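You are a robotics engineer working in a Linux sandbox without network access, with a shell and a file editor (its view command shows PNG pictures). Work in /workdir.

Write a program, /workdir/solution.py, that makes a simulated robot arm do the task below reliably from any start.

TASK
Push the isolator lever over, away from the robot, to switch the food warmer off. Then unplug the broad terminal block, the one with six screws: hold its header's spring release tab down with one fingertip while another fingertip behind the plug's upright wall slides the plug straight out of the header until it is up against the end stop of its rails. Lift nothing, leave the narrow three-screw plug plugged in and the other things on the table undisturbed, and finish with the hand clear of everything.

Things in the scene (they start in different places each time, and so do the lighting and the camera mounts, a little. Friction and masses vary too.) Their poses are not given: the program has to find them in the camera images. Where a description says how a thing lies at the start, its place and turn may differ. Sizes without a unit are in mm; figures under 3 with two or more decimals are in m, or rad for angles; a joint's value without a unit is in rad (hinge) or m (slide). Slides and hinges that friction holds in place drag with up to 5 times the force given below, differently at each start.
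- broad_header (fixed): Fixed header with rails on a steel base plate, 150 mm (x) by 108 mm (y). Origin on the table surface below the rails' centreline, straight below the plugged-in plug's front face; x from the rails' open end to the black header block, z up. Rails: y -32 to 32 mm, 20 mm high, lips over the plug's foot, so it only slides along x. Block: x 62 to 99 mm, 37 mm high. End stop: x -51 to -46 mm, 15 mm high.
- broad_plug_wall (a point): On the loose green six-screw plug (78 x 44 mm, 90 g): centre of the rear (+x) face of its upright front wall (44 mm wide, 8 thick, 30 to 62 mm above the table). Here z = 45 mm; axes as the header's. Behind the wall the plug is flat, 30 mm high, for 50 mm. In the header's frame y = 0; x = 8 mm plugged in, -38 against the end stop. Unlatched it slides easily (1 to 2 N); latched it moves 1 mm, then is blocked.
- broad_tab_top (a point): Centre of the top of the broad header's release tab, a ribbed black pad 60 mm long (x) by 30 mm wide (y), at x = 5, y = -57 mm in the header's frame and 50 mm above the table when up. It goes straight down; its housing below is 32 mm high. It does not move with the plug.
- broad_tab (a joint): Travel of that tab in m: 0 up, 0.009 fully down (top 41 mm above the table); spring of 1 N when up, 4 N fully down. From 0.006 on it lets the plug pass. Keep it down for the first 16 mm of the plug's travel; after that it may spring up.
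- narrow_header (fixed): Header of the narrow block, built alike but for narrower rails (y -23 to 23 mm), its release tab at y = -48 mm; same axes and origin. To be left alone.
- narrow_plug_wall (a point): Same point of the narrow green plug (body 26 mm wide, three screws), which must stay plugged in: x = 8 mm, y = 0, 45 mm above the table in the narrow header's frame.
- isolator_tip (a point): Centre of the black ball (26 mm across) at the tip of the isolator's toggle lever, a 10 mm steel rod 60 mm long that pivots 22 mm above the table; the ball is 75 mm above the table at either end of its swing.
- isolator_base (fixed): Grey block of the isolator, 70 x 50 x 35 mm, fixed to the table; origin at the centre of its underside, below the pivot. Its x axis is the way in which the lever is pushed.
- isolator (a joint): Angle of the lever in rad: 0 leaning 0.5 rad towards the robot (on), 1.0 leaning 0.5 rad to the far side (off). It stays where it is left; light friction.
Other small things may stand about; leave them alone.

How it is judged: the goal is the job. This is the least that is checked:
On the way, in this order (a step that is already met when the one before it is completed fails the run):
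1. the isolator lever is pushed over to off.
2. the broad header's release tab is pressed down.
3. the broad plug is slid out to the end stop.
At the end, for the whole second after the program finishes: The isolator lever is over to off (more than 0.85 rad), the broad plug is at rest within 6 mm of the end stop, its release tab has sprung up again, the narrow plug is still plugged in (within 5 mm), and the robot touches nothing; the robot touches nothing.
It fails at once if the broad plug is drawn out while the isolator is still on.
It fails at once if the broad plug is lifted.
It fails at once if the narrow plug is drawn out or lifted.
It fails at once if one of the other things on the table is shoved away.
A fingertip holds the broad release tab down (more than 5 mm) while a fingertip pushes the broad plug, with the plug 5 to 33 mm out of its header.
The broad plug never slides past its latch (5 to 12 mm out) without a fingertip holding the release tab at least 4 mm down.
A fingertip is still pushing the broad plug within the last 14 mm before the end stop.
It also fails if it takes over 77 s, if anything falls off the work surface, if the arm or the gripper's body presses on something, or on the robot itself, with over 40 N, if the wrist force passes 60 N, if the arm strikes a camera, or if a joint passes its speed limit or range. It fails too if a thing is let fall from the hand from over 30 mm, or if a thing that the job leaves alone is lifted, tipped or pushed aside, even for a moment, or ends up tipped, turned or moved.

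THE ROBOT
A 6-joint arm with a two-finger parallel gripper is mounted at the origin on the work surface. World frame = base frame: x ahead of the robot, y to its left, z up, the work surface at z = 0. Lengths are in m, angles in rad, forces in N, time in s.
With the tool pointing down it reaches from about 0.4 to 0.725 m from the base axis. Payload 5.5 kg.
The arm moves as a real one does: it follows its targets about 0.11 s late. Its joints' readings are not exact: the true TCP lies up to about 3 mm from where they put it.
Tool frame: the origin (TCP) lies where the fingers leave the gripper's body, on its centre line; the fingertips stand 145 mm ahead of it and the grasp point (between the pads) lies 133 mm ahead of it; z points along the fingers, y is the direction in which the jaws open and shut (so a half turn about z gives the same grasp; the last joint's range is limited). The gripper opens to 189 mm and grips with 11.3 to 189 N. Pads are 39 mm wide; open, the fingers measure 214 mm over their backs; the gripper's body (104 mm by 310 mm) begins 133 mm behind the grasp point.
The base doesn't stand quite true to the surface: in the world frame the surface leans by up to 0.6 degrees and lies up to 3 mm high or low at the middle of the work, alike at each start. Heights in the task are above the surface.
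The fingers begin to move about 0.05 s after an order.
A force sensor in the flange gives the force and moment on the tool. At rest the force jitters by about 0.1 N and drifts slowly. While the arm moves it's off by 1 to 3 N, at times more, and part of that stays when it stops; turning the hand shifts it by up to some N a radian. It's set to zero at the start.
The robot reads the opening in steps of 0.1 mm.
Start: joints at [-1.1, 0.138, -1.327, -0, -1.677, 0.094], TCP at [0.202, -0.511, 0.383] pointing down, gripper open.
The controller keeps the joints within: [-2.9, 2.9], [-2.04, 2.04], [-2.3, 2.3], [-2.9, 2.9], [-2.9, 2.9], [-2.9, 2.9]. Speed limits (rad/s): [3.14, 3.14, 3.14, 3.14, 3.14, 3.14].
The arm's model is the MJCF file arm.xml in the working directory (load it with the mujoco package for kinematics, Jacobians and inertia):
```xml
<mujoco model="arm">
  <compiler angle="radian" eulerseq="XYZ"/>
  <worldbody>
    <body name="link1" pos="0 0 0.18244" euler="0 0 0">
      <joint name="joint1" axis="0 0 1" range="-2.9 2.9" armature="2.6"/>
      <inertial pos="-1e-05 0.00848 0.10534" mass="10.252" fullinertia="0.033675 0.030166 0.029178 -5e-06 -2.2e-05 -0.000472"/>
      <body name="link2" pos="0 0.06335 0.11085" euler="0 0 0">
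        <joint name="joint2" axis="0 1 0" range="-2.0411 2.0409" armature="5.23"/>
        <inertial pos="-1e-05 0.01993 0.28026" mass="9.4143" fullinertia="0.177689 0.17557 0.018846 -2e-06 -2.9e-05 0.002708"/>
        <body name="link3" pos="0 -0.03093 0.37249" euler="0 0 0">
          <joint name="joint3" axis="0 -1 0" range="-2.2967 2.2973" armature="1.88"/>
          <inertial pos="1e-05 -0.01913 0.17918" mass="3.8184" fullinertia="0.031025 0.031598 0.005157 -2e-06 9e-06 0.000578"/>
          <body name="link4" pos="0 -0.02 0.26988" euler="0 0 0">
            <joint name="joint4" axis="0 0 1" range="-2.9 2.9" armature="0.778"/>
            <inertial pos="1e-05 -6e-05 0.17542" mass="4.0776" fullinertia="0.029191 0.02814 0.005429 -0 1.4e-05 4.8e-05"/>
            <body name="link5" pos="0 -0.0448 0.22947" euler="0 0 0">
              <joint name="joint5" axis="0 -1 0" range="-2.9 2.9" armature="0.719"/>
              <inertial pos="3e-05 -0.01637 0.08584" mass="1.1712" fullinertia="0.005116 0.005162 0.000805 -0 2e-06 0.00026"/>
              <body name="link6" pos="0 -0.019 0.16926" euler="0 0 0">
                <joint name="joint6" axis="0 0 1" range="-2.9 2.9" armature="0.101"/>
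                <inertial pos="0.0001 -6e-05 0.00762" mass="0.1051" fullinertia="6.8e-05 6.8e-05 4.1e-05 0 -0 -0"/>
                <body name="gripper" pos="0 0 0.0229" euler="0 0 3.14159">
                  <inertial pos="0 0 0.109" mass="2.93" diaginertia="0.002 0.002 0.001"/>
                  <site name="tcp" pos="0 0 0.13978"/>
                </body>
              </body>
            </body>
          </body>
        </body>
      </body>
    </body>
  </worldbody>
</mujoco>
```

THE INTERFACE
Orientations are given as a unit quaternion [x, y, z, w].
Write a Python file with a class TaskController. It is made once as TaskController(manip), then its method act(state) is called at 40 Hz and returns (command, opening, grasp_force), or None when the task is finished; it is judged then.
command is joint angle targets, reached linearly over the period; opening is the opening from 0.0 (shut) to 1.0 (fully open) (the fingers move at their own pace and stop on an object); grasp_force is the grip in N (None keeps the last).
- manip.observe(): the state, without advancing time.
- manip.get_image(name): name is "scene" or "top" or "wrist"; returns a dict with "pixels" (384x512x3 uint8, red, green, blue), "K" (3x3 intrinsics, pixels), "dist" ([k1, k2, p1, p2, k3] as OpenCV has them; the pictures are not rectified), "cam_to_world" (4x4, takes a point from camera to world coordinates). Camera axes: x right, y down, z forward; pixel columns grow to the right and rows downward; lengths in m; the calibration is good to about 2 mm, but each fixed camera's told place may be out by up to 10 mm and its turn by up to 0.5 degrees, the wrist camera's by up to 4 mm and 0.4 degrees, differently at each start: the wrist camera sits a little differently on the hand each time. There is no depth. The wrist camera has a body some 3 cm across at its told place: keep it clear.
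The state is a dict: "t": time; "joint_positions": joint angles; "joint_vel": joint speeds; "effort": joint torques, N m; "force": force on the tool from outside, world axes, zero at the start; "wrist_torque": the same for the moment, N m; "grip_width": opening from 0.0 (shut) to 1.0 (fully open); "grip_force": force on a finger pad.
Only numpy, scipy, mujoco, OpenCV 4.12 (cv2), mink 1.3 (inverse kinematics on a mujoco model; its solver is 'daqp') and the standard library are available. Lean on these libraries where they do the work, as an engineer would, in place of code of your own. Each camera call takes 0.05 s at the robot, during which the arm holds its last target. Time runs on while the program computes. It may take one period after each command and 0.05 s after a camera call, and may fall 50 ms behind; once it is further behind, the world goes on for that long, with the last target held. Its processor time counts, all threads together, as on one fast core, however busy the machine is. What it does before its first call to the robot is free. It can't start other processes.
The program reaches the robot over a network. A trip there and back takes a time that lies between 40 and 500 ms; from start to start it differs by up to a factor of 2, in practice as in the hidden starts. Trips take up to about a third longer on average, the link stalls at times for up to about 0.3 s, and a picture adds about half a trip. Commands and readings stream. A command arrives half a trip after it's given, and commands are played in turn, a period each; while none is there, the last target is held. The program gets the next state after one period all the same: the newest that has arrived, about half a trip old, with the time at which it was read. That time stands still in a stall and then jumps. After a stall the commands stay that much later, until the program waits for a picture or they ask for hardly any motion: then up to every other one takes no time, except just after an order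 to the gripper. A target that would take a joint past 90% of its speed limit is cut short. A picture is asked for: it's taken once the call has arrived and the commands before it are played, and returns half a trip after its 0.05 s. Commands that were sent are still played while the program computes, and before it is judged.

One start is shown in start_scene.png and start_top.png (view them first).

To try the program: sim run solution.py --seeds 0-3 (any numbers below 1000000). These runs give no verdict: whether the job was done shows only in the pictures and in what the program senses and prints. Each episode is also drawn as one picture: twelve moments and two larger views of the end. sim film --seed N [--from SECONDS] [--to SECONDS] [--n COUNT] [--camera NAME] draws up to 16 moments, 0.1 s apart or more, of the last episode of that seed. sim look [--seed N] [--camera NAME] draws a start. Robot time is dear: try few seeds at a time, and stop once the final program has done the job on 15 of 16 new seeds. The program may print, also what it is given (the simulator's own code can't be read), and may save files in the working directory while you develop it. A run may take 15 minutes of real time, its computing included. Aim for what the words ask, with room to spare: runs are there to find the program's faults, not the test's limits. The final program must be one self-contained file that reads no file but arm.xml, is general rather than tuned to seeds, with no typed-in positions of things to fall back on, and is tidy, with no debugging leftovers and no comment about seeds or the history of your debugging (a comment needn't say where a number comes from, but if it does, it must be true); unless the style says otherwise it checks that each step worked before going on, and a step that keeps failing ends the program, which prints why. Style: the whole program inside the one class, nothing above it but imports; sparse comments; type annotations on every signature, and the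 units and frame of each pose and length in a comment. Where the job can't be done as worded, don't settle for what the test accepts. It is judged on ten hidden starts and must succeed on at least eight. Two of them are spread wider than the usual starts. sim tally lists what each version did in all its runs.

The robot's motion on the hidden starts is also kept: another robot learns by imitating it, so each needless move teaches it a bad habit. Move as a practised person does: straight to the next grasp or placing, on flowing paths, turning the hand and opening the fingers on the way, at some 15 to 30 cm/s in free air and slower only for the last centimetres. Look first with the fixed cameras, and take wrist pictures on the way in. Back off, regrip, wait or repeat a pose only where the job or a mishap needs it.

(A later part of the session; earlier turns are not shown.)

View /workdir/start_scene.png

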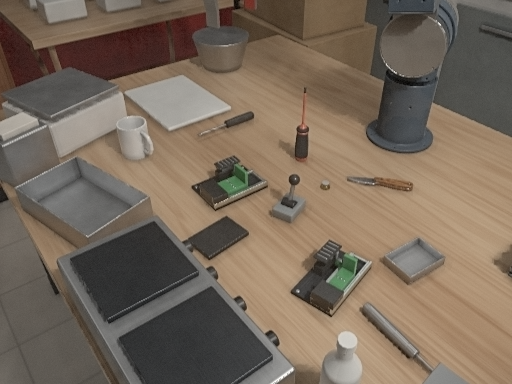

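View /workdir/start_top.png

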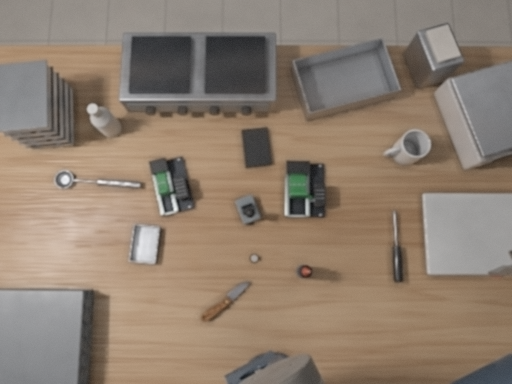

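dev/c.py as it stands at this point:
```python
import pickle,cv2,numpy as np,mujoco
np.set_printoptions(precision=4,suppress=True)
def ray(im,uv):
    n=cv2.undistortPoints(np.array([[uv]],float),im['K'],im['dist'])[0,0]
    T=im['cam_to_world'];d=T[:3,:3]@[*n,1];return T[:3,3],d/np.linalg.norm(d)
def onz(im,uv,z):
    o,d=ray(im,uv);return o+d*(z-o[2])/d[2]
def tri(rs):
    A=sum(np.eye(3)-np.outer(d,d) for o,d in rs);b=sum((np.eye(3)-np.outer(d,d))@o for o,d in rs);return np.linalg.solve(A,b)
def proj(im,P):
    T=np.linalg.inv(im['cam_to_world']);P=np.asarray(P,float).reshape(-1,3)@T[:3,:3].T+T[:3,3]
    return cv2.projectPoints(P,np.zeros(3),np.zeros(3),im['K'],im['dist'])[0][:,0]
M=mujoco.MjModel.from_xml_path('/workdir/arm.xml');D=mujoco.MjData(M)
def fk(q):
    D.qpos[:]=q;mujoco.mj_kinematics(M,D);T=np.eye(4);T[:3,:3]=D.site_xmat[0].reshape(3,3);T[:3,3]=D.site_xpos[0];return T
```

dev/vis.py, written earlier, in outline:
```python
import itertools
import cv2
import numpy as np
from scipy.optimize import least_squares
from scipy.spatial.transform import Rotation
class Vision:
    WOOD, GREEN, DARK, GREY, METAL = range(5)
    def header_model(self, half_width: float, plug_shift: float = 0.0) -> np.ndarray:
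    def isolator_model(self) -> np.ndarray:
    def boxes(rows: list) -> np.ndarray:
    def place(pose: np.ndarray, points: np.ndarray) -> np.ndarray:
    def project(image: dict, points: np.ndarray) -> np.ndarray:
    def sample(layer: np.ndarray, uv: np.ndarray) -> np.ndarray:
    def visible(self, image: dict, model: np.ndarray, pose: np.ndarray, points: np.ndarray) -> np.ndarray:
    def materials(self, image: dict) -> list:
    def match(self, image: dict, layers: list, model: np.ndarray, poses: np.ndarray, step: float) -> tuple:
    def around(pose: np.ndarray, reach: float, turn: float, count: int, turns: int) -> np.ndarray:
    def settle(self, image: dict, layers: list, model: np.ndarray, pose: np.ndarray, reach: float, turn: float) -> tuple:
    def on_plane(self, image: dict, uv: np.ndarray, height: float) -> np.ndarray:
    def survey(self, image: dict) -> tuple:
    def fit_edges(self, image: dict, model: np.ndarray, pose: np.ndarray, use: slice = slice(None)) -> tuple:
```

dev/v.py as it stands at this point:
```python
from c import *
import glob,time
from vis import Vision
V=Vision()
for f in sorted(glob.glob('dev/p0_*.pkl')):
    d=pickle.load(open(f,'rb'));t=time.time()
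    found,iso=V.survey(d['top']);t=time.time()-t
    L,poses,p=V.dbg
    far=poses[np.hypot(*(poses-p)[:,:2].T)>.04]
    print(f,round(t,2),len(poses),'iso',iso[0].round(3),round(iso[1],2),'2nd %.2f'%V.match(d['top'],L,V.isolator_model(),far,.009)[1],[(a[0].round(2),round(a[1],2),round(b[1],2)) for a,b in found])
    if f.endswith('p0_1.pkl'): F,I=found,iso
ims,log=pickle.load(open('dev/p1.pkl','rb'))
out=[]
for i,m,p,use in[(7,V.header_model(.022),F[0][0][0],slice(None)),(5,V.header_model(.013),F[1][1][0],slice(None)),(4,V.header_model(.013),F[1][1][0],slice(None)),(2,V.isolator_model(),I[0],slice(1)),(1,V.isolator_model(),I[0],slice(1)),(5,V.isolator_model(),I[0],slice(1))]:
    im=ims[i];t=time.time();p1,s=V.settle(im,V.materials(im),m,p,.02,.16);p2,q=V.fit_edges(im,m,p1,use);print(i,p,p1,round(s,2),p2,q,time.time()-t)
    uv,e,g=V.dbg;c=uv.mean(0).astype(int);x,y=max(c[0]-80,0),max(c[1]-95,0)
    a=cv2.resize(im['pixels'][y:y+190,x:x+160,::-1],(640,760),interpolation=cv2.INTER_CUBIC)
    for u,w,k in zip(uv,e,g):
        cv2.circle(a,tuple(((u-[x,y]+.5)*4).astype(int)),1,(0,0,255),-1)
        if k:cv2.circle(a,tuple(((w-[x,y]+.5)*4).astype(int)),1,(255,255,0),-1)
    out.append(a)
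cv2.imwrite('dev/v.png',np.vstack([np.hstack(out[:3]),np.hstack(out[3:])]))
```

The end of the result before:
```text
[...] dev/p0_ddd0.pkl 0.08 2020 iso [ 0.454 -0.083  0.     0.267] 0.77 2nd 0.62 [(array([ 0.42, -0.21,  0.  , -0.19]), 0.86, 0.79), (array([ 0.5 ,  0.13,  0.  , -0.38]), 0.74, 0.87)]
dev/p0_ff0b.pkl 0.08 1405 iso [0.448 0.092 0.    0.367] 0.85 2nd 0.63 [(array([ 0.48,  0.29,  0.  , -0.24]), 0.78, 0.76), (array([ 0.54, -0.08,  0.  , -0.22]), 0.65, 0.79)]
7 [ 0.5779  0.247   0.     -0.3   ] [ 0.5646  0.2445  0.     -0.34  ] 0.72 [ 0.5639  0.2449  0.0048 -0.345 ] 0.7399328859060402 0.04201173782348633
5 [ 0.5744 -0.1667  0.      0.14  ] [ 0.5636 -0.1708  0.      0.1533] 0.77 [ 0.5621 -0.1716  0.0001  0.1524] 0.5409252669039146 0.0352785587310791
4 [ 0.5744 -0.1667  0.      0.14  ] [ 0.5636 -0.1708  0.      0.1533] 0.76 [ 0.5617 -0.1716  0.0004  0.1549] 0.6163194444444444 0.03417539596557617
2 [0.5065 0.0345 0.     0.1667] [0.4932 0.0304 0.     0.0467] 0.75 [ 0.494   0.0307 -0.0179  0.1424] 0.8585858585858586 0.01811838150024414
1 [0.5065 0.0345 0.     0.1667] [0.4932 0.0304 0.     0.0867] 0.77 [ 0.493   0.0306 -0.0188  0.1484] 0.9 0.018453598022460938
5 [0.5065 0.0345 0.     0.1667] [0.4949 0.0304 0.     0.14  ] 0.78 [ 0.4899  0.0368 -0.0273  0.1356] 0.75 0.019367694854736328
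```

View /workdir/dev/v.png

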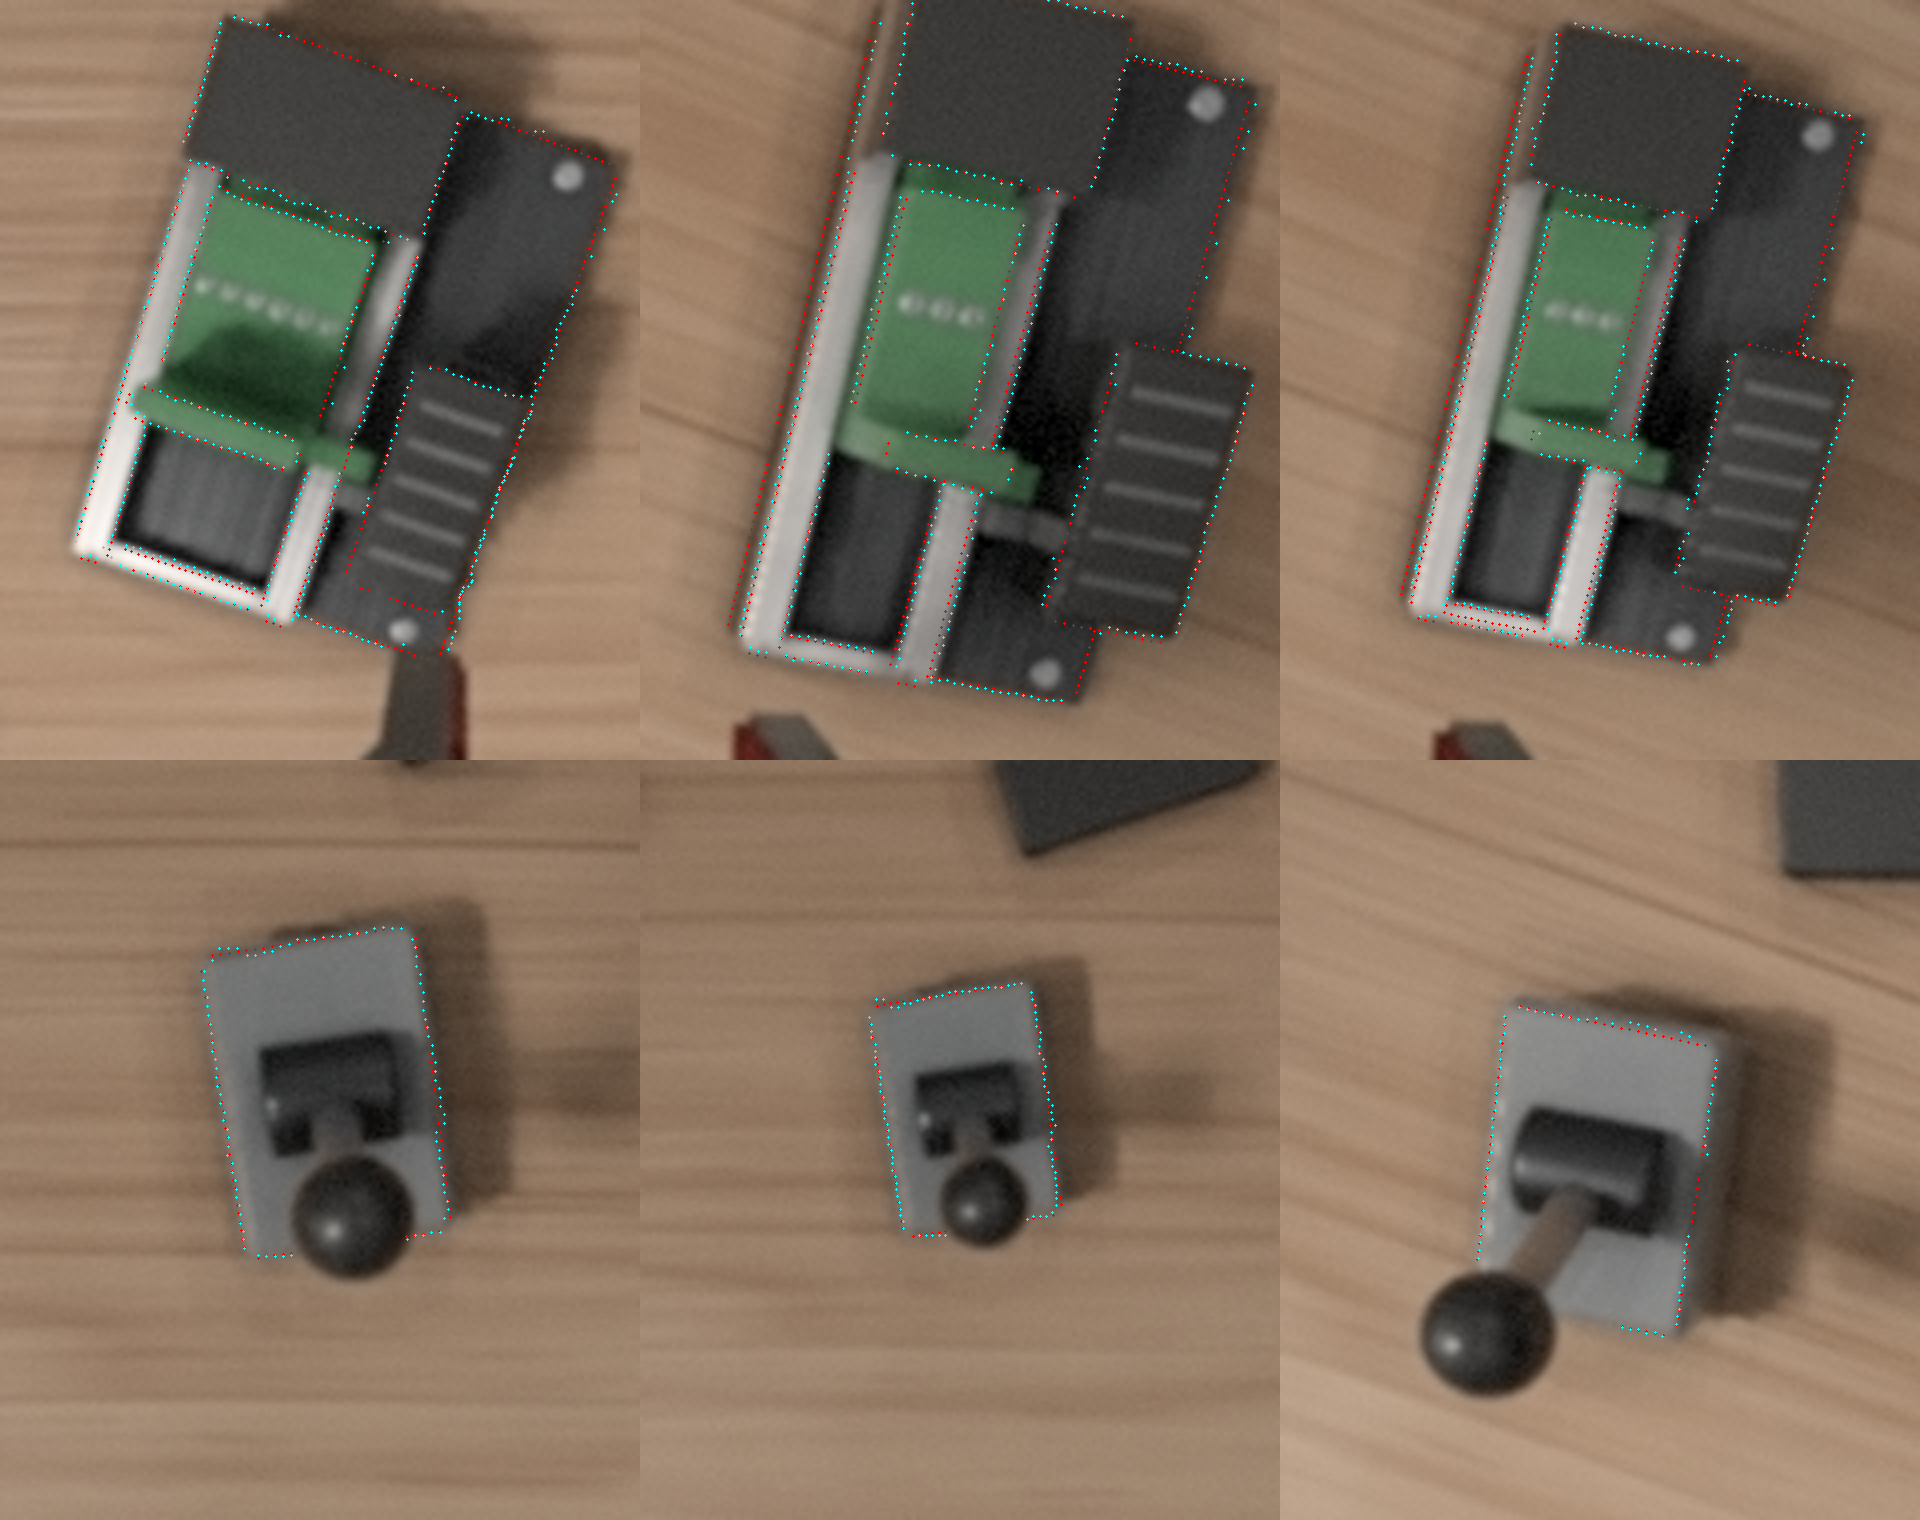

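```bash
cd /workdir; cat > dev/v.py <<'E'
from c import *
import glob
from vis import Vision
V=Vision()
out=[];R=[]
for f in sorted(glob.glob('dev/p0_*.pkl')):
    d=pickle.load(open(f,'rb'));im=dict(d['wrist']);T=fk(d['st']['joint_positions'])
    im['cam_to_world']=np.linalg.inv(T)@im['cam_to_world']
    r,g,b=cv2.split(cv2.GaussianBlur(im['pixels'].astype(np.float32),(0,0),1.0))
    red=(r-g)/(r+g+b+10)
    row=[];vis=[]
    for s in(-1,1):
        c=V.project(im,np.array([0,s*.0945,.133]));x,y=c.astype(int)
        w=red[y-55:y+55,x-35:x+35];core=np.median(w[45:65,29:41])
        m=(w>(core+.06)/2).astype(np.uint8)
        n,l,st,ce=cv2.connectedComponentsWithStats(m);k=1+st[1:,4].argmax();m=l==k
        cs=max(cv2.findContours(m.astype(np.uint8),0,1)[0],key=len);mo=cv2.moments(cv2.convexHull(cs))
        row+=[*(np.array([mo['m10'],mo['m01']])/mo['m00']+[x-35,y-55]-c),mo['m00'],core]
        a=im['pixels'][y-55:y+55,x-35:x+35,::-1].copy();a=cv2.resize(a,None,fx=3,fy=3)
        cv2.drawContours(a,[cv2.convexHull(cs)*3+1],-1,(255,255,0),1)
        P=V.project(im,np.array([[u,s*.0945,v] for u,v in[(-.0195,.121),(.0195,.121),(.0195,.145),(-.0195,.145)]]))
        cv2.polylines(a,[((P-[x-35,y-55]+.5)*3).astype(np.int32)],True,(0,255,0),1);vis.append(a)
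    out.append(np.hstack(vis));R.append(row);print(f,np.round(row,2),im['cam_to_world'][:3,3])
print(np.mean(R,0),np.std(R,0))
cv2.imwrite('dev/v.png',np.vstack([np.hstack(out[:5]),np.hstack(out[5:])]))
E
python dev/v.py
```

View /workdir/dev/v.png

```text
dev/p0_0.pkl [ -13.45   11.13 1675.      0.18   10.17   12.38 2296.      0.16] [ 0.0871 -0.0217 -0.0993]
dev/p0_0e5c.pkl [  -8.3    10.49 1548.5     0.17   15.84    9.57 2188.5     0.2 ] [ 0.0871 -0.0217 -0.0993]
dev/p0_1.pkl [  -8.44   13.9  1419.      0.24   13.74   12.05 2130.      0.3 ] [ 0.0871 -0.0217 -0.0993]
dev/p0_24f5.pkl [ -11.44   11.   1516.5     0.22   12.06    9.33 2166.5     0.29] [ 0.0871 -0.0217 -0.0993]
dev/p0_282f.pkl [  -8.36   10.19 1510.5     0.23   15.81   10.47 2144.5     0.23] [ 0.0871 -0.0217 -0.0993]
dev/p0_45cb.pkl [  -7.16   11.9  1515.      0.21   12.48   13.2  2132.      0.27] [ 0.0871 -0.0217 -0.0993]
dev/p0_4ff5.pkl [ -10.91    9.92 1527.      0.2    12.96    9.04 2189.      0.29] [ 0.0871 -0.0217 -0.0993]
dev/p0_7893.pkl [ -10.69    9.17 1556.      0.22   12.71   11.85 2213.5     0.22] [ 0.0871 -0.0217 -0.0993]
dev/p0_ddd0.pkl [  -7.48    3.67 1427.      0.22   13.36    4.18 2019.5     0.36] [ 0.0871 -0.0217 -0.0993]
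dev/p0_ff0b.pkl [  -7.45    6.86 1407.5     0.23   10.77    5.19 1999.5     0.24] [ 0.0871 -0.0217 -0.0993]
[  -9.3673    9.8225 1510.2       0.2114   12.9912    9.7239 2147.9
    0.2562] [ 2.008   2.6771 75.4027  0.0229  1.7576  2.8554 83.0749  0.0531]
```

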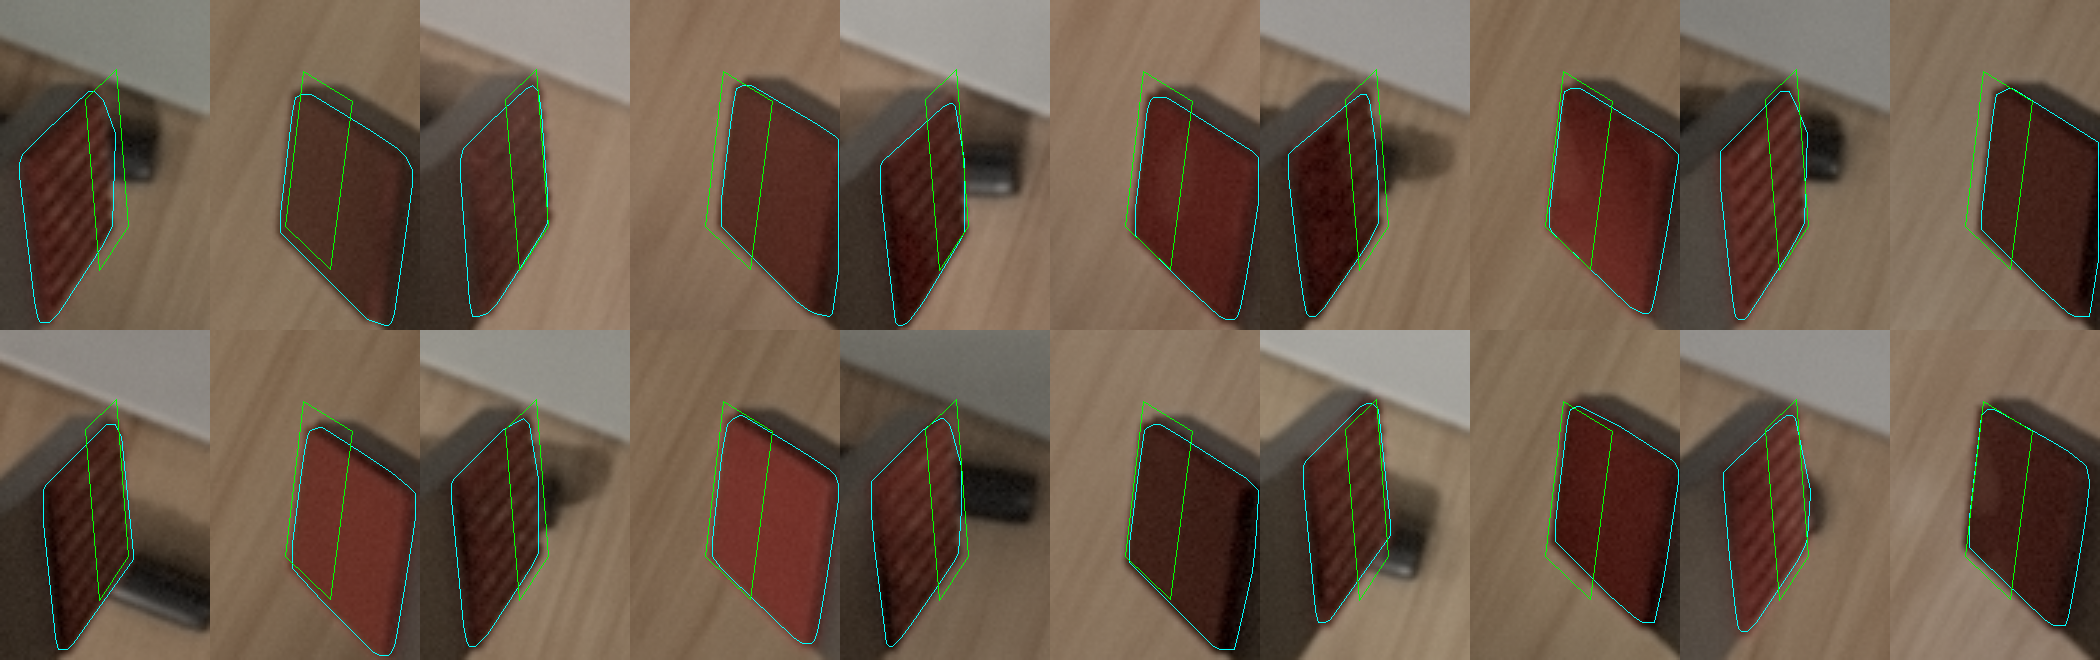

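```bash
cd /workdir; cat > dev/v.py <<'E'
from c import *
from vis import Vision
from scipy.optimize import least_squares
V=Vision()
d=pickle.load(open('dev/p0_0.pkl','rb'));im=dict(d['wrist']);T=fk(d['st']['joint_positions'])
im['cam_to_world']=np.linalg.inv(T)@im['cam_to_world']
c=V.project(im,np.array([[0,-.0945,.133],[0,.0945,.133]]))+[[-9.37,9.82],[13.4,9.72]]
r=least_squares(lambda p:(V.project(im,np.array([[0,-p[0],p[1]],[0,p[0],p[1]]]))-c).ravel(),[.095,.12]);print(r.x,r.fun)
r=least_squares(lambda p:(V.project(im,np.array([[p[0],-.0955,p[1]],[p[0],.0955,p[1]]]))-c).ravel(),[.0,.12]);print(r.x,r.fun)
E
python dev/v.py
cat > solution.py <<'E'
import itertools
from typing import Any, Callable, Generator, Optional, Sequence

import cv2
import mink
import mujoco
import numpy as np
from scipy.optimize import least_squares
from scipy.spatial.transform import Rotation


class TaskController:
    """Switches the isolator off, then unlatches the broad plug and slides it to its end stop.

    A pose is [x, y, z, yaw] in m and rad, in the world frame unless stated. The hand always points
    down; its pose is that of the point midway between the fingertips' ends.
    A model is a table of upright boxes [x0, x1, y0, y1, top, material], in m in the thing's frame.
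    """

    PERIOD = 0.025  # s
    ATTEMPTS = 3
    WOOD, GREEN, DARK, GREY, METAL = range(5)

    # Hand: m, tool frame.
    TIP_Z = 0.145
    FINGER_HALF_WIDTH = 0.0195
    FINGER_THICKNESS = 0.012
    MAX_OPENING = 0.189
    OPEN_PADS = np.array([[0.0, -0.0955, 0.1205], [0.0, 0.0955, 0.1205]])  # centres of the red pads

    # Isolator: m, isolator frame.
    BALL_SWING = 0.0288  # x of the ball's centre: minus when on, plus when off
    BALL_RADIUS = 0.013
    PUSH_Z = 0.067

    # Header: m, header frame.
    BROAD, NARROW = 0.022, 0.013  # half widths of the plugs
    WALL_IN_X, WALL_OUT_X = 0.008, -0.038
    TAB_Y, TAB_DOWN_Z = -0.057, 0.041

    # Speeds: m/s.
    TRAVEL, APPROACH, PUSH, SLIDE, FEEL = 0.28, 0.16, 0.07, 0.03, 0.004

    class Failure(Exception):
        """A step that cannot be completed."""

    def __init__(self, manip: Any) -> None:
        self.arm = mink.Configuration(mujoco.MjModel.from_xml_path("arm.xml"))
        self.reach = mink.FrameTask("tcp", "site", position_cost=1.0, orientation_cost=1.0)
        self.manip = manip
        self.state = manip.observe()
        self.joints = np.array(self.state["joint_positions"])  # last joint target, rad
        self.target = self.hand_pose()  # last commanded hand pose
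        self.opening = self.MAX_OPENING  # m
        self.camera_fix = np.eye(4)  # true wrist camera in the frame of the told one, m
        self.job = self.run()

    def act(self, state: dict) -> Optional[tuple]:
        self.state = state
        try:
            next(self.job)
        except StopIteration:
            return None
        except self.Failure as failure:
            print(f"Giving up: {failure}")
            return None
        return self.joints, self.opening / self.MAX_OPENING, 15.0

    # The job

    def run(self) -> Generator:
        views = [self.picture("top"), self.picture("scene")]
        self.calibrate_wrist_camera()
        header, narrow = self.find_headers(views)
        isolator = self.find_isolator(views, [header, narrow])
        yield from self.switch_off(isolator)
        yield from self.unplug(header)

    def switch_off(self, isolator: np.ndarray) -> Generator:
        """isolator: rough pose of its base. Ends with the fingertips just off the lever's end stop."""
        behind = self.BALL_RADIUS + self.FINGER_HALF_WIDTH  # m, from the ball's centre to the hand
        start_x, end_x = -self.BALL_SWING - behind - 0.012, self.BALL_SWING - behind  # m, isolator frame
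        self.opening = 0.0
        view = self.offset(isolator, start_x, 0, 0.17)
        legs = [(np.r_[view[:2], self.target[2], view[3]], self.TRAVEL), (view, self.TRAVEL)]
        for _ in range(self.ATTEMPTS):
            yield from self.move(legs)
            isolator = yield from self.inspect(self.isolator_model(), isolator, "isolator")
            legs = [(self.offset(isolator, start_x, 0, self.PUSH_Z), self.APPROACH),
                    (self.offset(isolator, end_x - 0.004, 0, self.PUSH_Z), self.PUSH)]
            stop = yield from self.feel(legs, self.offset(isolator, end_x + 0.005, 0, self.PUSH_Z), 6.0)
            if stop is not None and self.local(isolator, stop)[0] > end_x - 0.005:
                return
            legs = [(self.offset(self.target, -0.008, 0, 0.004), self.PUSH),
                    (self.offset(isolator, start_x, 0, 0.17), self.APPROACH)]
        yield from self.move(legs)
        raise self.Failure("the isolator lever was not felt to reach its off position")

    def unplug(self, header: np.ndarray) -> Generator:
        """header: rough pose of the broad header. One finger goes on the tab, the other behind the wall."""
        y = self.TAB_Y / 2  # m, header frame, as are start_x and end_x
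        start_x = self.WALL_IN_X + self.FINGER_HALF_WIDTH + 0.006
        end_x = self.WALL_OUT_X + self.FINGER_HALF_WIDTH
        yield from self.move([(self.offset(self.target, -0.006, 0, 0.006), self.PUSH),
                              (self.offset(self.target, -0.008, 0, 0.05), self.APPROACH),
                              (self.offset(header, -0.03, y, 0.13), self.TRAVEL)],
                             opening=-self.TAB_Y - self.FINGER_THICKNESS)
        header = yield from self.inspect(self.header_model(self.BROAD), header, "broad header")
        legs = [(self.offset(header, start_x, y, 0.09), self.APPROACH),
                (self.offset(header, start_x, y, self.TAB_DOWN_Z + 0.015), self.APPROACH),
                (self.offset(header, start_x, y, self.TAB_DOWN_Z + 0.005), self.SLIDE)]
        bottom = yield from self.feel(legs, self.offset(header, start_x, y, self.TAB_DOWN_Z - 0.008), 8.0)
        if bottom is None:
            raise self.Failure("no tab")
        z = self.local(header, bottom)[2] + 0.001
        legs = [(self.offset(header, start_x - 0.002, y, z), self.SLIDE),
                (self.offset(header, end_x + 0.004, y, z), self.SLIDE)]
        stop = yield from self.feel(legs, self.offset(header, end_x - 0.006, y, z), 6.0)
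        yield from self.move([(self.offset(self.target, 0.006, 0, 0.002), self.SLIDE),
                              (self.offset(self.target, 0.008, 0, 0.045), self.APPROACH),
                              (self.offset(header, -0.03, y, 0.13), self.APPROACH)])

    # Motion

    def tool_frame(self) -> np.ndarray:
        """4x4 pose of the TCP as the joints read, m, world frame."""
        self.arm.update(np.array(self.state["joint_positions"]))
        return self.arm.get_transform_frame_to_world("tcp", "site").as_matrix()

    def hand_pose(self) -> np.ndarray:
        tool = self.tool_frame()
        return np.r_[tool[:3, 3] + self.TIP_Z * tool[:3, 2], np.arctan2(tool[1, 0], tool[0, 0])]

    def aim(self, pose: np.ndarray) -> None:
        turn = mink.SO3.from_rpy_radians(np.pi, 0.0, pose[3])
        self.reach.set_target(mink.SE3.from_rotation_and_translation(turn, pose[:3] + [0, 0, self.TIP_Z]))
        self.arm.update(self.joints)
        for _ in range(2):
            self.arm.integrate_inplace(mink.solve_ik(self.arm, [self.reach], 1.0, "daqp", damping=1e-6), 1.0)
        self.joints, self.target = self.arm.q.copy(), pose

    def plan(self, legs: Sequence[tuple]) -> np.ndarray:
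        """Hand poses, one a period, along straight legs (pose, m/s) with corners and speed changes rounded."""
        poses = np.array([self.target] + [pose for pose, _ in legs])
        steps = np.diff(poses, axis=0)
        spans = np.maximum(np.linalg.norm(steps[:, :3], axis=1) / [speed for _, speed in legs], np.abs(steps[:, 3]))
        times = np.r_[0, np.cumsum(spans)]
        window = np.hanning(19)[1:-1]
        margin = len(window) - 1
        ticks = self.PERIOD * np.arange(1 - margin, np.ceil(times[-1] / self.PERIOD) + margin + 1)
        return np.column_stack([np.convolve(np.interp(ticks, times, column), window / window.sum(), "valid")
                                for column in poses.T])

    def move(self, legs: Sequence[tuple], opening: Optional[float] = None) -> Generator:
        """opening: m, ordered once the hand has left where it was."""
        start = self.target
        for pose in self.plan(legs):
            if opening is not None and np.linalg.norm((pose - start)[:3]) > 0.03:
                self.opening = opening
            self.aim(pose)
            yield

    def feel(self, legs: Sequence[tuple], limit: np.ndarray, force: float) -> Generator:
        """Follows the legs, then creeps towards the pose limit until it meets force (N)."""
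        way = (limit - legs[-1][0])[:3]
        way /= np.linalg.norm(way)
        zero = np.array(self.state["force"])
        path = self.plan([*legs, (limit, self.FEEL)])
        for pose in [*path, *[limit] * 20]:
            here = self.hand_pose()
            push = (zero - self.state["force"]) @ way
            near = np.linalg.norm((here - limit)[:3]) < 0.016
            if push > (force if near else 20):
                self.aim(self.target - np.r_[way, 0] * ((self.target - here)[:3] @ way) / 2)
                return here
            self.aim(pose)
            yield
        return None

    # Frames

    @staticmethod
    def place(pose: np.ndarray, points: np.ndarray) -> np.ndarray:
        """Points (n x 3, m) from the frame of one or more poses to the world frame."""
        pose = pose[..., None, :]
        x, y, z = points.T
        c, s = np.cos(pose[..., 3]), np.sin(pose[..., 3])
        return pose[..., :3] + np.stack(np.broadcast_arrays(c * x - s * y, s * x + c * y, z), -1)

    def offset(self, pose: np.ndarray, x: float, y: float, z: float) -> np.ndarray:
        """The pose shifted by x, y, z (m) along its own axes, z up."""
        return np.r_[self.place(pose, np.array([[x, y, z]]))[0], pose[3]]

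    @staticmethod
    def local(pose: np.ndarray, point: np.ndarray) -> np.ndarray:
        """A world point in the frame of the pose, m."""
        return Rotation.from_euler("z", -pose[3]).apply(point[:3] - pose[:3])

    @staticmethod
    def project(image: dict, points: np.ndarray) -> np.ndarray:
        """World points (m) to pixels."""
        camera, K = image["cam_to_world"], image["K"]
        seen = (points - camera[:3, 3]) @ camera[:3, :3]
        xy = seen[..., :2] / seen[..., 2:]
        r2 = np.minimum((xy ** 2).sum(-1, keepdims=True), 2.0)
        k1, k2 = image["dist"][:2]
        return xy * (1 + r2 * (k1 + k2 * r2)) * K.diagonal()[:2] + K[:2, 2]

    @staticmethod
    def on_plane(image: dict, pixels: np.ndarray, height: float) -> np.ndarray:
        """Pixels to world points (m) at the given world height (m)."""
        xy = cv2.undistortPoints(pixels.astype(float).reshape(-1, 1, 2), image["K"], image["dist"])[:, 0]
        camera = image["cam_to_world"]
        rays = np.c_[xy, np.ones(len(xy))] @ camera[:3, :3].T
        return camera[:3, 3] + rays * (height - camera[2, 3]) / rays[:, 2:]

    # Models

    def header_model(self, half_width: float, plug_x: float = 0.0) -> np.ndarray:
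        """half_width: of the plug, m. plug_x: its front face in the header frame, m."""
        w = half_width
        return np.array([[-0.051, 0.099, -w - 0.054, w + 0.010, 0.004, self.METAL],  # base plate
                         [-0.051, 0.062, w, w + 0.010, 0.020, self.METAL],  # rails
                         [-0.051, 0.062, -w - 0.010, -w, 0.020, self.METAL],
                         [-0.051, -0.046, -w, w, 0.015, self.METAL],  # end stop
                         [0.062, 0.099, -w - 0.010, w + 0.010, 0.037, self.DARK],  # block
                         [-0.025, 0.035, -w - 0.050, -w - 0.020, 0.050, self.DARK],  # tab
                         [plug_x + 0.008, plug_x + 0.058, -w, w, 0.030, self.GREEN],  # plug
                         [plug_x, plug_x + 0.008, -w, w, 0.062, self.GREEN]])  # its wall

    def isolator_model(self) -> np.ndarray:
        ball = -self.BALL_SWING
        return np.array([[-0.035, 0.035, -0.025, 0.025, 0.022, self.GREY],  # block
                         [-0.012, 0.012, -0.016, 0.016, 0.028, self.DARK],  # hub
                         [ball - 0.011, ball + 0.011, -0.011, 0.011, 0.075, self.DARK]])

    # Vision

    def picture(self, name: str) -> dict:
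        """A camera image with "layers" added: how much each pixel looks like each material, 0 to 1."""
        image = dict(self.manip.get_image(name))
        if name == "wrist":
            image["cam_to_world"] = image["cam_to_world"] @ self.camera_fix
        image["smooth"] = cv2.GaussianBlur(image["pixels"].astype(np.float32), (0, 0), 0.7)
        r, g, b = cv2.split(image["smooth"])
        total = r + g + b + 10
        warmth = (r - b) / total
        wood = np.clip((warmth / float(np.percentile(warmth[::4, ::4], 75)) - 0.4) / 0.35, 0, 1)
        green = np.clip(((g - np.maximum(r, b)) / total - 0.03) / 0.06, 0, 1)
        neutral = (1 - wood) * (1 - green)
        table_light = cv2.blur(total * wood, (61, 61)) / (cv2.blur(wood, (61, 61)) + 1e-3)
        dark = np.clip((0.7 - total / (table_light + 1)) / 0.25, 0, 1)
        image["layers"] = [wood, green, neutral * dark, neutral * (1 - dark), neutral]
        return image

    @staticmethod
    def sample(layer: np.ndarray, pixels: np.ndarray) -> np.ndarray:
        return cv2.remap(layer, pixels.astype(np.float32), None, cv2.INTER_LINEAR)

    def calibrate_wrist_camera(self) -> None:
        """Corrects the wrist camera's mount from where it sees the pads of the open hand."""
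        image, tool = self.picture("wrist"), self.tool_frame()
        pads = self.OPEN_PADS @ tool[:3, :3].T + tool[:3, 3]
        r, g, b = cv2.split(cv2.GaussianBlur(image["smooth"], (0, 0), 0.7))
        redness = (r - g) / (r + g + b + 10)
        centres = []
        for u, v in self.project(image, pads).astype(int):
            patch = redness[v - 55:v + 55, u - 40:u + 40]
            mask = patch > (np.median(patch[45:65, 34:46]) + 0.06) / 2
            outlines, _ = cv2.findContours(mask.astype(np.uint8), cv2.RETR_EXTERNAL, cv2.CHAIN_APPROX_NONE)
            if not outlines:
                return
            moments = cv2.moments(cv2.convexHull(max(outlines, key=cv2.contourArea)))
            if not 1000 < moments["m00"] < 2700:
                return
            centres.append([u - 40 + moments["m10"] / moments["m00"], v - 55 + moments["m01"] / moments["m00"]])

        def mount(error: np.ndarray) -> np.ndarray:
            turn = mink.SO3.exp(0.003 * error[3:])
            return mink.SE3.from_rotation_and_translation(turn, 0.002 * error[:3]).as_matrix()

        def misfit(error: np.ndarray) -> np.ndarray:
            moved = dict(image, cam_to_world=image["cam_to_world"] @ mount(error))
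            return np.r_[(self.project(moved, pads) - centres).ravel() / 0.7, error]

        self.camera_fix = mount(least_squares(misfit, np.zeros(6)).x)

    def visible(self, image: dict, model: np.ndarray, pose: np.ndarray, points: np.ndarray) -> np.ndarray:
        """Which points (m, model frame) none of the model's boxes hides from the camera."""
        rays = (self.local(pose, image["cam_to_world"][:3, 3]) - points)[:, None] + 1e-12
        low = (np.c_[model[:, [0, 2]], np.zeros(len(model))] - points[:, None]) / rays
        high = (model[:, [1, 3, 4]] - points[:, None]) / rays
        enter, leave = np.minimum(low, high).max(-1), np.maximum(low, high).min(-1)
        return ~((enter < leave) & (leave > 1e-3)).any(1)

    def scores(self, image: dict, model: np.ndarray, poses: np.ndarray, step: float) -> np.ndarray:
        """For each pose, 0 to 1: how well the model's top and the table round it match, sampled every step (m)."""
        x0, x1, y0, y1 = model[0, :4] + [-0.012, 0.012, -0.012, 0.012]
        x, y = np.mgrid[x0 + step / 2:x1:step, y0 + step / 2:y1:step].reshape(2, -1)
        points, materials = np.c_[x, y, np.zeros(len(x))], np.full(len(x), self.WOOD)
        for x0, x1, y0, y1, top, material in model:
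            inside = (x > x0) & (x < x1) & (y > y0) & (y < y1)
            points[inside, 2], materials[inside] = top, material
        seen = self.visible(image, model, poses.mean(0), points)
        pixels = self.project(image, self.place(poses, points[seen]))
        return np.mean([self.sample(image["layers"][k], pixels[:, materials[seen] == k]).mean(1)
                        for k in np.unique(materials[seen])], axis=0)

    def search(self, image: dict, model: np.ndarray, pose: np.ndarray, reach: float, turn: float) -> tuple:
        """Best pose, and its score, within reach (m) and turn (rad) of the given one."""
        for scale, count, step in ((1.0, 7, 0.008), (0.25, 5, 0.005)):
            shifts = np.linspace(-scale, scale, count)
            poses = pose + list(itertools.product(reach * shifts, reach * shifts, [0], turn * shifts))
            scores = self.scores(image, model, poses, step)
            pose = poses[scores.argmax()]
        return pose, scores.max()

    def search_views(self, views: Sequence[dict], model: np.ndarray, pose: np.ndarray, turn: float) -> tuple:
        """As search, averaged over the fixed cameras; each gets its own fit, as their told places differ."""
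        pose, score = self.search(views[0], model, pose, 0.008, turn)
        other, other_score = self.search(views[1], model, pose, 0.021, 0.12)
        return (2 * pose + other) / 3, (score + other_score) / 2

    def find_headers(self, views: Sequence[dict]) -> tuple:
        """Poses of the broad and the narrow header."""
        top = views[0]
        _, _, stats, centres = cv2.connectedComponentsWithStats((top["layers"][self.GREEN] > 0.5).astype(np.uint8))
        areas = stats[:, cv2.CC_STAT_AREA]
        blobs = [k for k in 1 + np.argsort(-areas[1:])[:4] if areas[k] > 50]
        if len(blobs) < 2:
            raise self.Failure("the two green plugs are not in sight")
        yaws = np.linspace(-1.5, 1.5, 31)
        fits = []
        for x, y, _ in self.on_plane(top, centres[blobs], 0.035):
            poses = np.c_[x - 0.028 * np.cos(yaws), y - 0.028 * np.sin(yaws), 0 * yaws, yaws]
            fits.append([self.search_views(views, model, poses[self.scores(top, model, poses, 0.008).argmax()], 0.15)
                         for model in map(self.header_model, (self.BROAD, self.NARROW))])
        broad, narrow = max(itertools.permutations(fits, 2), key=lambda pair: pair[0][0][1] + pair[1][1][1])
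        return broad[0][0], narrow[1][0]

    def find_isolator(self, views: Sequence[dict], headers: Sequence[np.ndarray]) -> np.ndarray:
        """Pose of the isolator's base, sought at every dark spot within reach that is not on a header."""
        top, model = views[0], self.isolator_model()
        pixels = 2 * np.argwhere(top["layers"][self.DARK][::2, ::2] > 0.5)[:, ::-1]
        spots = self.on_plane(top, pixels, 0.03)[:, :2]
        keep = np.abs(np.linalg.norm(spots, axis=1) - 0.55) < 0.25
        for header in headers:
            keep &= np.linalg.norm(spots - self.offset(header, 0.024, -0.02, 0)[:2], axis=1) > 0.07
        poses = np.array([[x, y, 0, yaw] for x, y in spots[keep] for yaw in (-0.8, -0.4, 0.0, 0.4, 0.8)])
        if not len(poses):
            raise self.Failure("the isolator is not in sight")
        scores = self.scores(top, model, poses, 0.009)
        fits = []
        for _ in range(4):
            pose = poses[scores.argmax()]
            scores[np.linalg.norm((poses - pose)[:, :2], axis=1) < 0.04] = 0
            fits.append(self.search_views(views, model, pose, 0.36))
        return max(fits, key=lambda fit: fit[1])[0]

    def fit_edges(self, image: dict, model: np.ndarray, pose: np.ndarray, z_doubt: float) -> tuple:
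        """Pose that lays the boxes' top edges on the picture's, and the share of them that agree.

        z_doubt: how far the pose's height may be expected to be out, m.
        """
        points, tangents = [], []
        for x0, x1, y0, y1, top, _ in model:
            corners = np.array([[x0, y0, top], [x1, y0, top], [x1, y1, top], [x0, y1, top]])
            for a, b in zip(corners, np.roll(corners, -1, 0)):
                length = np.linalg.norm(b - a)
                for s in np.arange(0.003, length - 0.002, 0.002):
                    points.append(a + (b - a) * s / length)
                    tangents.append((b - a) / length)
        points, tangents = np.array(points), np.array(tangents)
        seen = self.visible(image, model, pose, points + np.cross(tangents, [0, 0, 0.002]))
        points, tangents = points[seen], tangents[seen]
        # Colour differences count for more than brightness, which shadows also change.
        colour = image["smooth"] @ np.float32([[0.33, 1.2, -0.6], [0.33, 0.0, 1.2], [0.33, -1.2, -0.6]])
        height = pose[2]
        for reach in (4.5, 3.0, 2.5):  # pixels
            pixels = self.project(image, self.place(pose, points))
            normals = (self.project(image, self.place(pose, points + 0.001 * tangents)) - pixels)[:, ::-1] * [1, -1]
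            normals /= np.linalg.norm(normals, axis=1, keepdims=True)
            steps = np.arange(-reach, reach + 0.1, 0.25)
            profiles = self.sample(colour, pixels[:, None] + steps[:, None] * normals[:, None])
            slopes = np.linalg.norm(profiles[:, 4:] - profiles[:, :-4], axis=2)
            peaks = slopes.argmax(1)
            found = (peaks > 0) & (peaks < slopes.shape[1] - 1) & (slopes.max(1) > 6)
            edges = pixels + steps[2:-2][peaks, None] * normals

            def misfit(guess: np.ndarray) -> np.ndarray:
                gaps = ((self.project(image, self.place(guess, points)) - edges) * normals).sum(1)
                return np.r_[gaps[found], np.full(25, 0.2 * (guess[2] - height) / z_doubt)]

            fit = least_squares(misfit, pose, loss="cauchy", f_scale=0.5, x_scale=[1, 1, 1, 10], xtol=1e-5, max_nfev=15)
            pose = fit.x
        return pose, (np.abs(fit.fun[:found.sum()]) < 1).sum() / len(points)

    def inspect(self, model: np.ndarray, pose: np.ndarray, name: str) -> Generator:
        """Returns the exact pose of a thing near the given pose, from a wrist picture."""
        for _ in range(self.ATTEMPTS):
            for _ in range(4):
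                yield
            image = self.picture("wrist")
            found, score = self.search(image, model, pose, 0.021, 0.21)
            found, agreement = self.fit_edges(image, model, found, 0.0002 if name == "isolator" else 0.004)
            if score > 0.5 and agreement > 0.35:
                return found
        raise self.Failure(f"the wrist camera does not find the {name}")
E
cat > dev/off.py <<'E'
from c import *
import glob,time,sys
sys.path.insert(0,'/workdir')
from solution import TaskController as TC
class Man:
    def __init__(s,d):s.d=d
    def observe(s):return s.d['st']
    def get_image(s,n):return s.d[n]
def load(f):
    d=pickle.load(open(f,'rb'))
    if 'ims' in d: d={**{i['name']:i for i in d['ims'][:3]},'st':d['log'][0][0]}
    return d
if __name__=='__main__':
  for f in sorted(glob.glob('dev/p0_*.pkl')+glob.glob('dev/r_*.pkl')):
    C=TC(Man(load(f)));t=time.time()
    v=[C.picture('top'),C.picture('scene')];C.calibrate_wrist_camera()
    L=[];o=C.search_views
    def sv(*a):
        r=o(*a);L.append(round(r[1],2));return r
    C.search_views=sv
    h,n=C.find_headers(v);i=C.find_isolator(v,[h,n])
    print(f[4:],'%.2f'%(time.time()-t),h[[0,1,3]].round(2),i[[0,1,3]].round(2),np.array(L),(C.camera_fix[:3,3]*1000).round(1))
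E
OMP_NUM_THREADS=1 python dev/off.py
```

```text
[0.0954 0.1154] [ 0.1305  0.017   0.134  -0.0801]
[-0.0002  0.1157] [ 0.0997  0.0479  0.0645 -0.0486]
p0_0.pkl 0.28 [ 0.47 -0.09  0.28] [0.44 0.02 0.17] [0.83 0.78 0.72 0.85 0.8  0.36 0.51 0.41] [ 2.2 -2.1  4.5]
p0_0e5c.pkl 0.23 [ 0.61 -0.21  0.16] [ 0.55 -0.07  0.43] [0.79 0.76 0.66 0.79 0.78 0.47 0.53 0.42] [-1.1 -1.   5.6]
p0_1.pkl 0.24 [ 0.57  0.25 -0.35] [0.5  0.03 0.15] [0.77 0.75 0.66 0.79 0.78 0.56 0.5  0.44] [-0.3 -3.   3.9]
p0_24f5.pkl 0.23 [ 0.55 -0.22 -0.2 ] [ 0.48  0.03 -0.18] [0.72 0.68 0.6  0.73 0.76 0.5  0.41 0.48] [ 1.  -1.5  4.6]
p0_282f.pkl 0.22 [ 0.59  0.21 -0.04] [ 0.44 -0.06 -0.44] [0.73 0.7  0.64 0.76 0.68 0.52 0.42 0.43] [-0.9 -1.2  5.9]
p0_45cb.pkl 0.25 [ 0.55  0.28 -0.28] [0.47 0.05 0.38] [0.8  0.78 0.74 0.85 0.79 0.54 0.42 0.48] [-0.4 -2.9  1.9]
p0_4ff5.pkl 0.24 [ 0.54 -0.16  0.05] [ 0.45 -0.06  0.28] [0.85 0.79 0.74 0.86 0.8  0.42 0.5  0.47] [ 0.6 -0.9  4.7]
p0_7893.pkl 0.24 [0.5  0.22 0.21] [ 0.44 -0.    0.22] [0.7  0.68 0.62 0.73 0.76 0.45 0.49 0.45] [ 0.7 -1.4  4.5]
p0_ddd0.pkl 0.23 [ 0.42 -0.21 -0.2 ] [ 0.46 -0.09  0.21] [0.85 0.79 0.75 0.86 0.8  0.41 0.45 0.46] [-0.6  1.9  2.6]
p0_ff0b.pkl 0.25 [ 0.48  0.29 -0.3 ] [0.45 0.09 0.39] [0.74 0.73 0.6  0.74 0.8  0.45 0.52 0.44] [0.1 0.4 0.8]
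```

```bash
cd /workdir; sed -i 's/0\.1205/0.1156/g' solution.py
cat > dev/tail.py <<'E'

import pickle, uuid
Base = TaskController
class TaskController(Base):
    def __init__(s, m):
        s.ims=[];s.log=[];s.ev=[];s.fits=[]
        Base.__init__(s, m)
    def picture(s,n):
        im=Base.picture(s,n)
        s.ims.append({**{k:im[k] for k in('pixels','K','dist')},'cam_to_world':im['cam_to_world']@(np.linalg.inv(s.camera_fix) if n=='wrist' else np.eye(4)),'fix':s.camera_fix,'name':n,'i':len(s.log)})
        return im
    def fit_edges(s,im,model,pose,*a):
        r=Base.fit_edges(s,im,model,pose,*a);s.last=r[0];s.fits.append((len(s.ims)-1,pose,r[0]))
        print('fit',pose.round(4),r[0].round(4),round(r[1],2));return r
    def feel(s,*a,**k):
        i=len(s.log);r=yield from Base.feel(s,*a,**k)
        s.ev.append((i,len(s.log),s.last))
        print('feel t=%.1f'%s.state['t'],None if r is None else (1000*s.local(s.last,r)).round(1));return r
    def act(s,st):
        r=Base.act(s,st);s.log.append((st,s.target.copy(),s.hand_pose()))
        if r is None:
            s.picture('scene');s.picture('top');s.picture('wrist')
            k=uuid.uuid4().hex[:4];print('log',k,'t',st['t'])
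            pickle.dump(dict(ims=s.ims,log=s.log,ev=s.ev,fits=s.fits),open(f'/workdir/dev/r_{k}.pkl','wb'))
        return r
E
cat > dev/go.sh <<'E'
cd /workdir; cat solution.py dev/tail.py > dev/logged.py; sim run dev/logged.py --seeds $1
E
cat > dev/tr.py <<'E'
from off import *
d=pickle.load(open(f'dev/r_{sys.argv[1]}.pkl','rb'))
for a,b,p in d['ev']:
    print('---')
    for i in range(a,min(b+24,len(d['log'])),int(sys.argv[2]) if len(sys.argv)>2 else 4):
        st,t,h=d['log'][i]
        print(i,'%.2f'%st['t'],(1000*TC.local(p,t)).round(1),(1000*TC.local(p,h)).round(1),TC.local(p*[0,0,0,1],st['force']).round(1),'*' if i>=b else '')
E
sh dev/go.sh 0
```

```text
seed 0: ran (18.89 s, 0.14 s of it while the program computed)
  peaks (forces smoothed over 0.04 s; joint_speed as a share of its limit): {'wrist_N': 28.15, 'joint_speed': 0.36}
  printed:
    fit [0.4958 0.0314 0.     0.1179] [ 0.496   0.0305 -0.      0.1524] 0.71
    feel t=8.0 [-0.7  0.1 66.9]
    fit [ 0.5685  0.2455  0.     -0.3467] [ 0.5668  0.2458  0.0041 -0.3526] 0.63
    feel t=13.2 [ 33.6 -28.4  39.3]
    feel t=15.3 [ -8.8 -31.3  38.8]
    log 8ffd t 16.5167
seed 0 drawn, picture: /workdir/pics/film_12_0.png
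1 run
```

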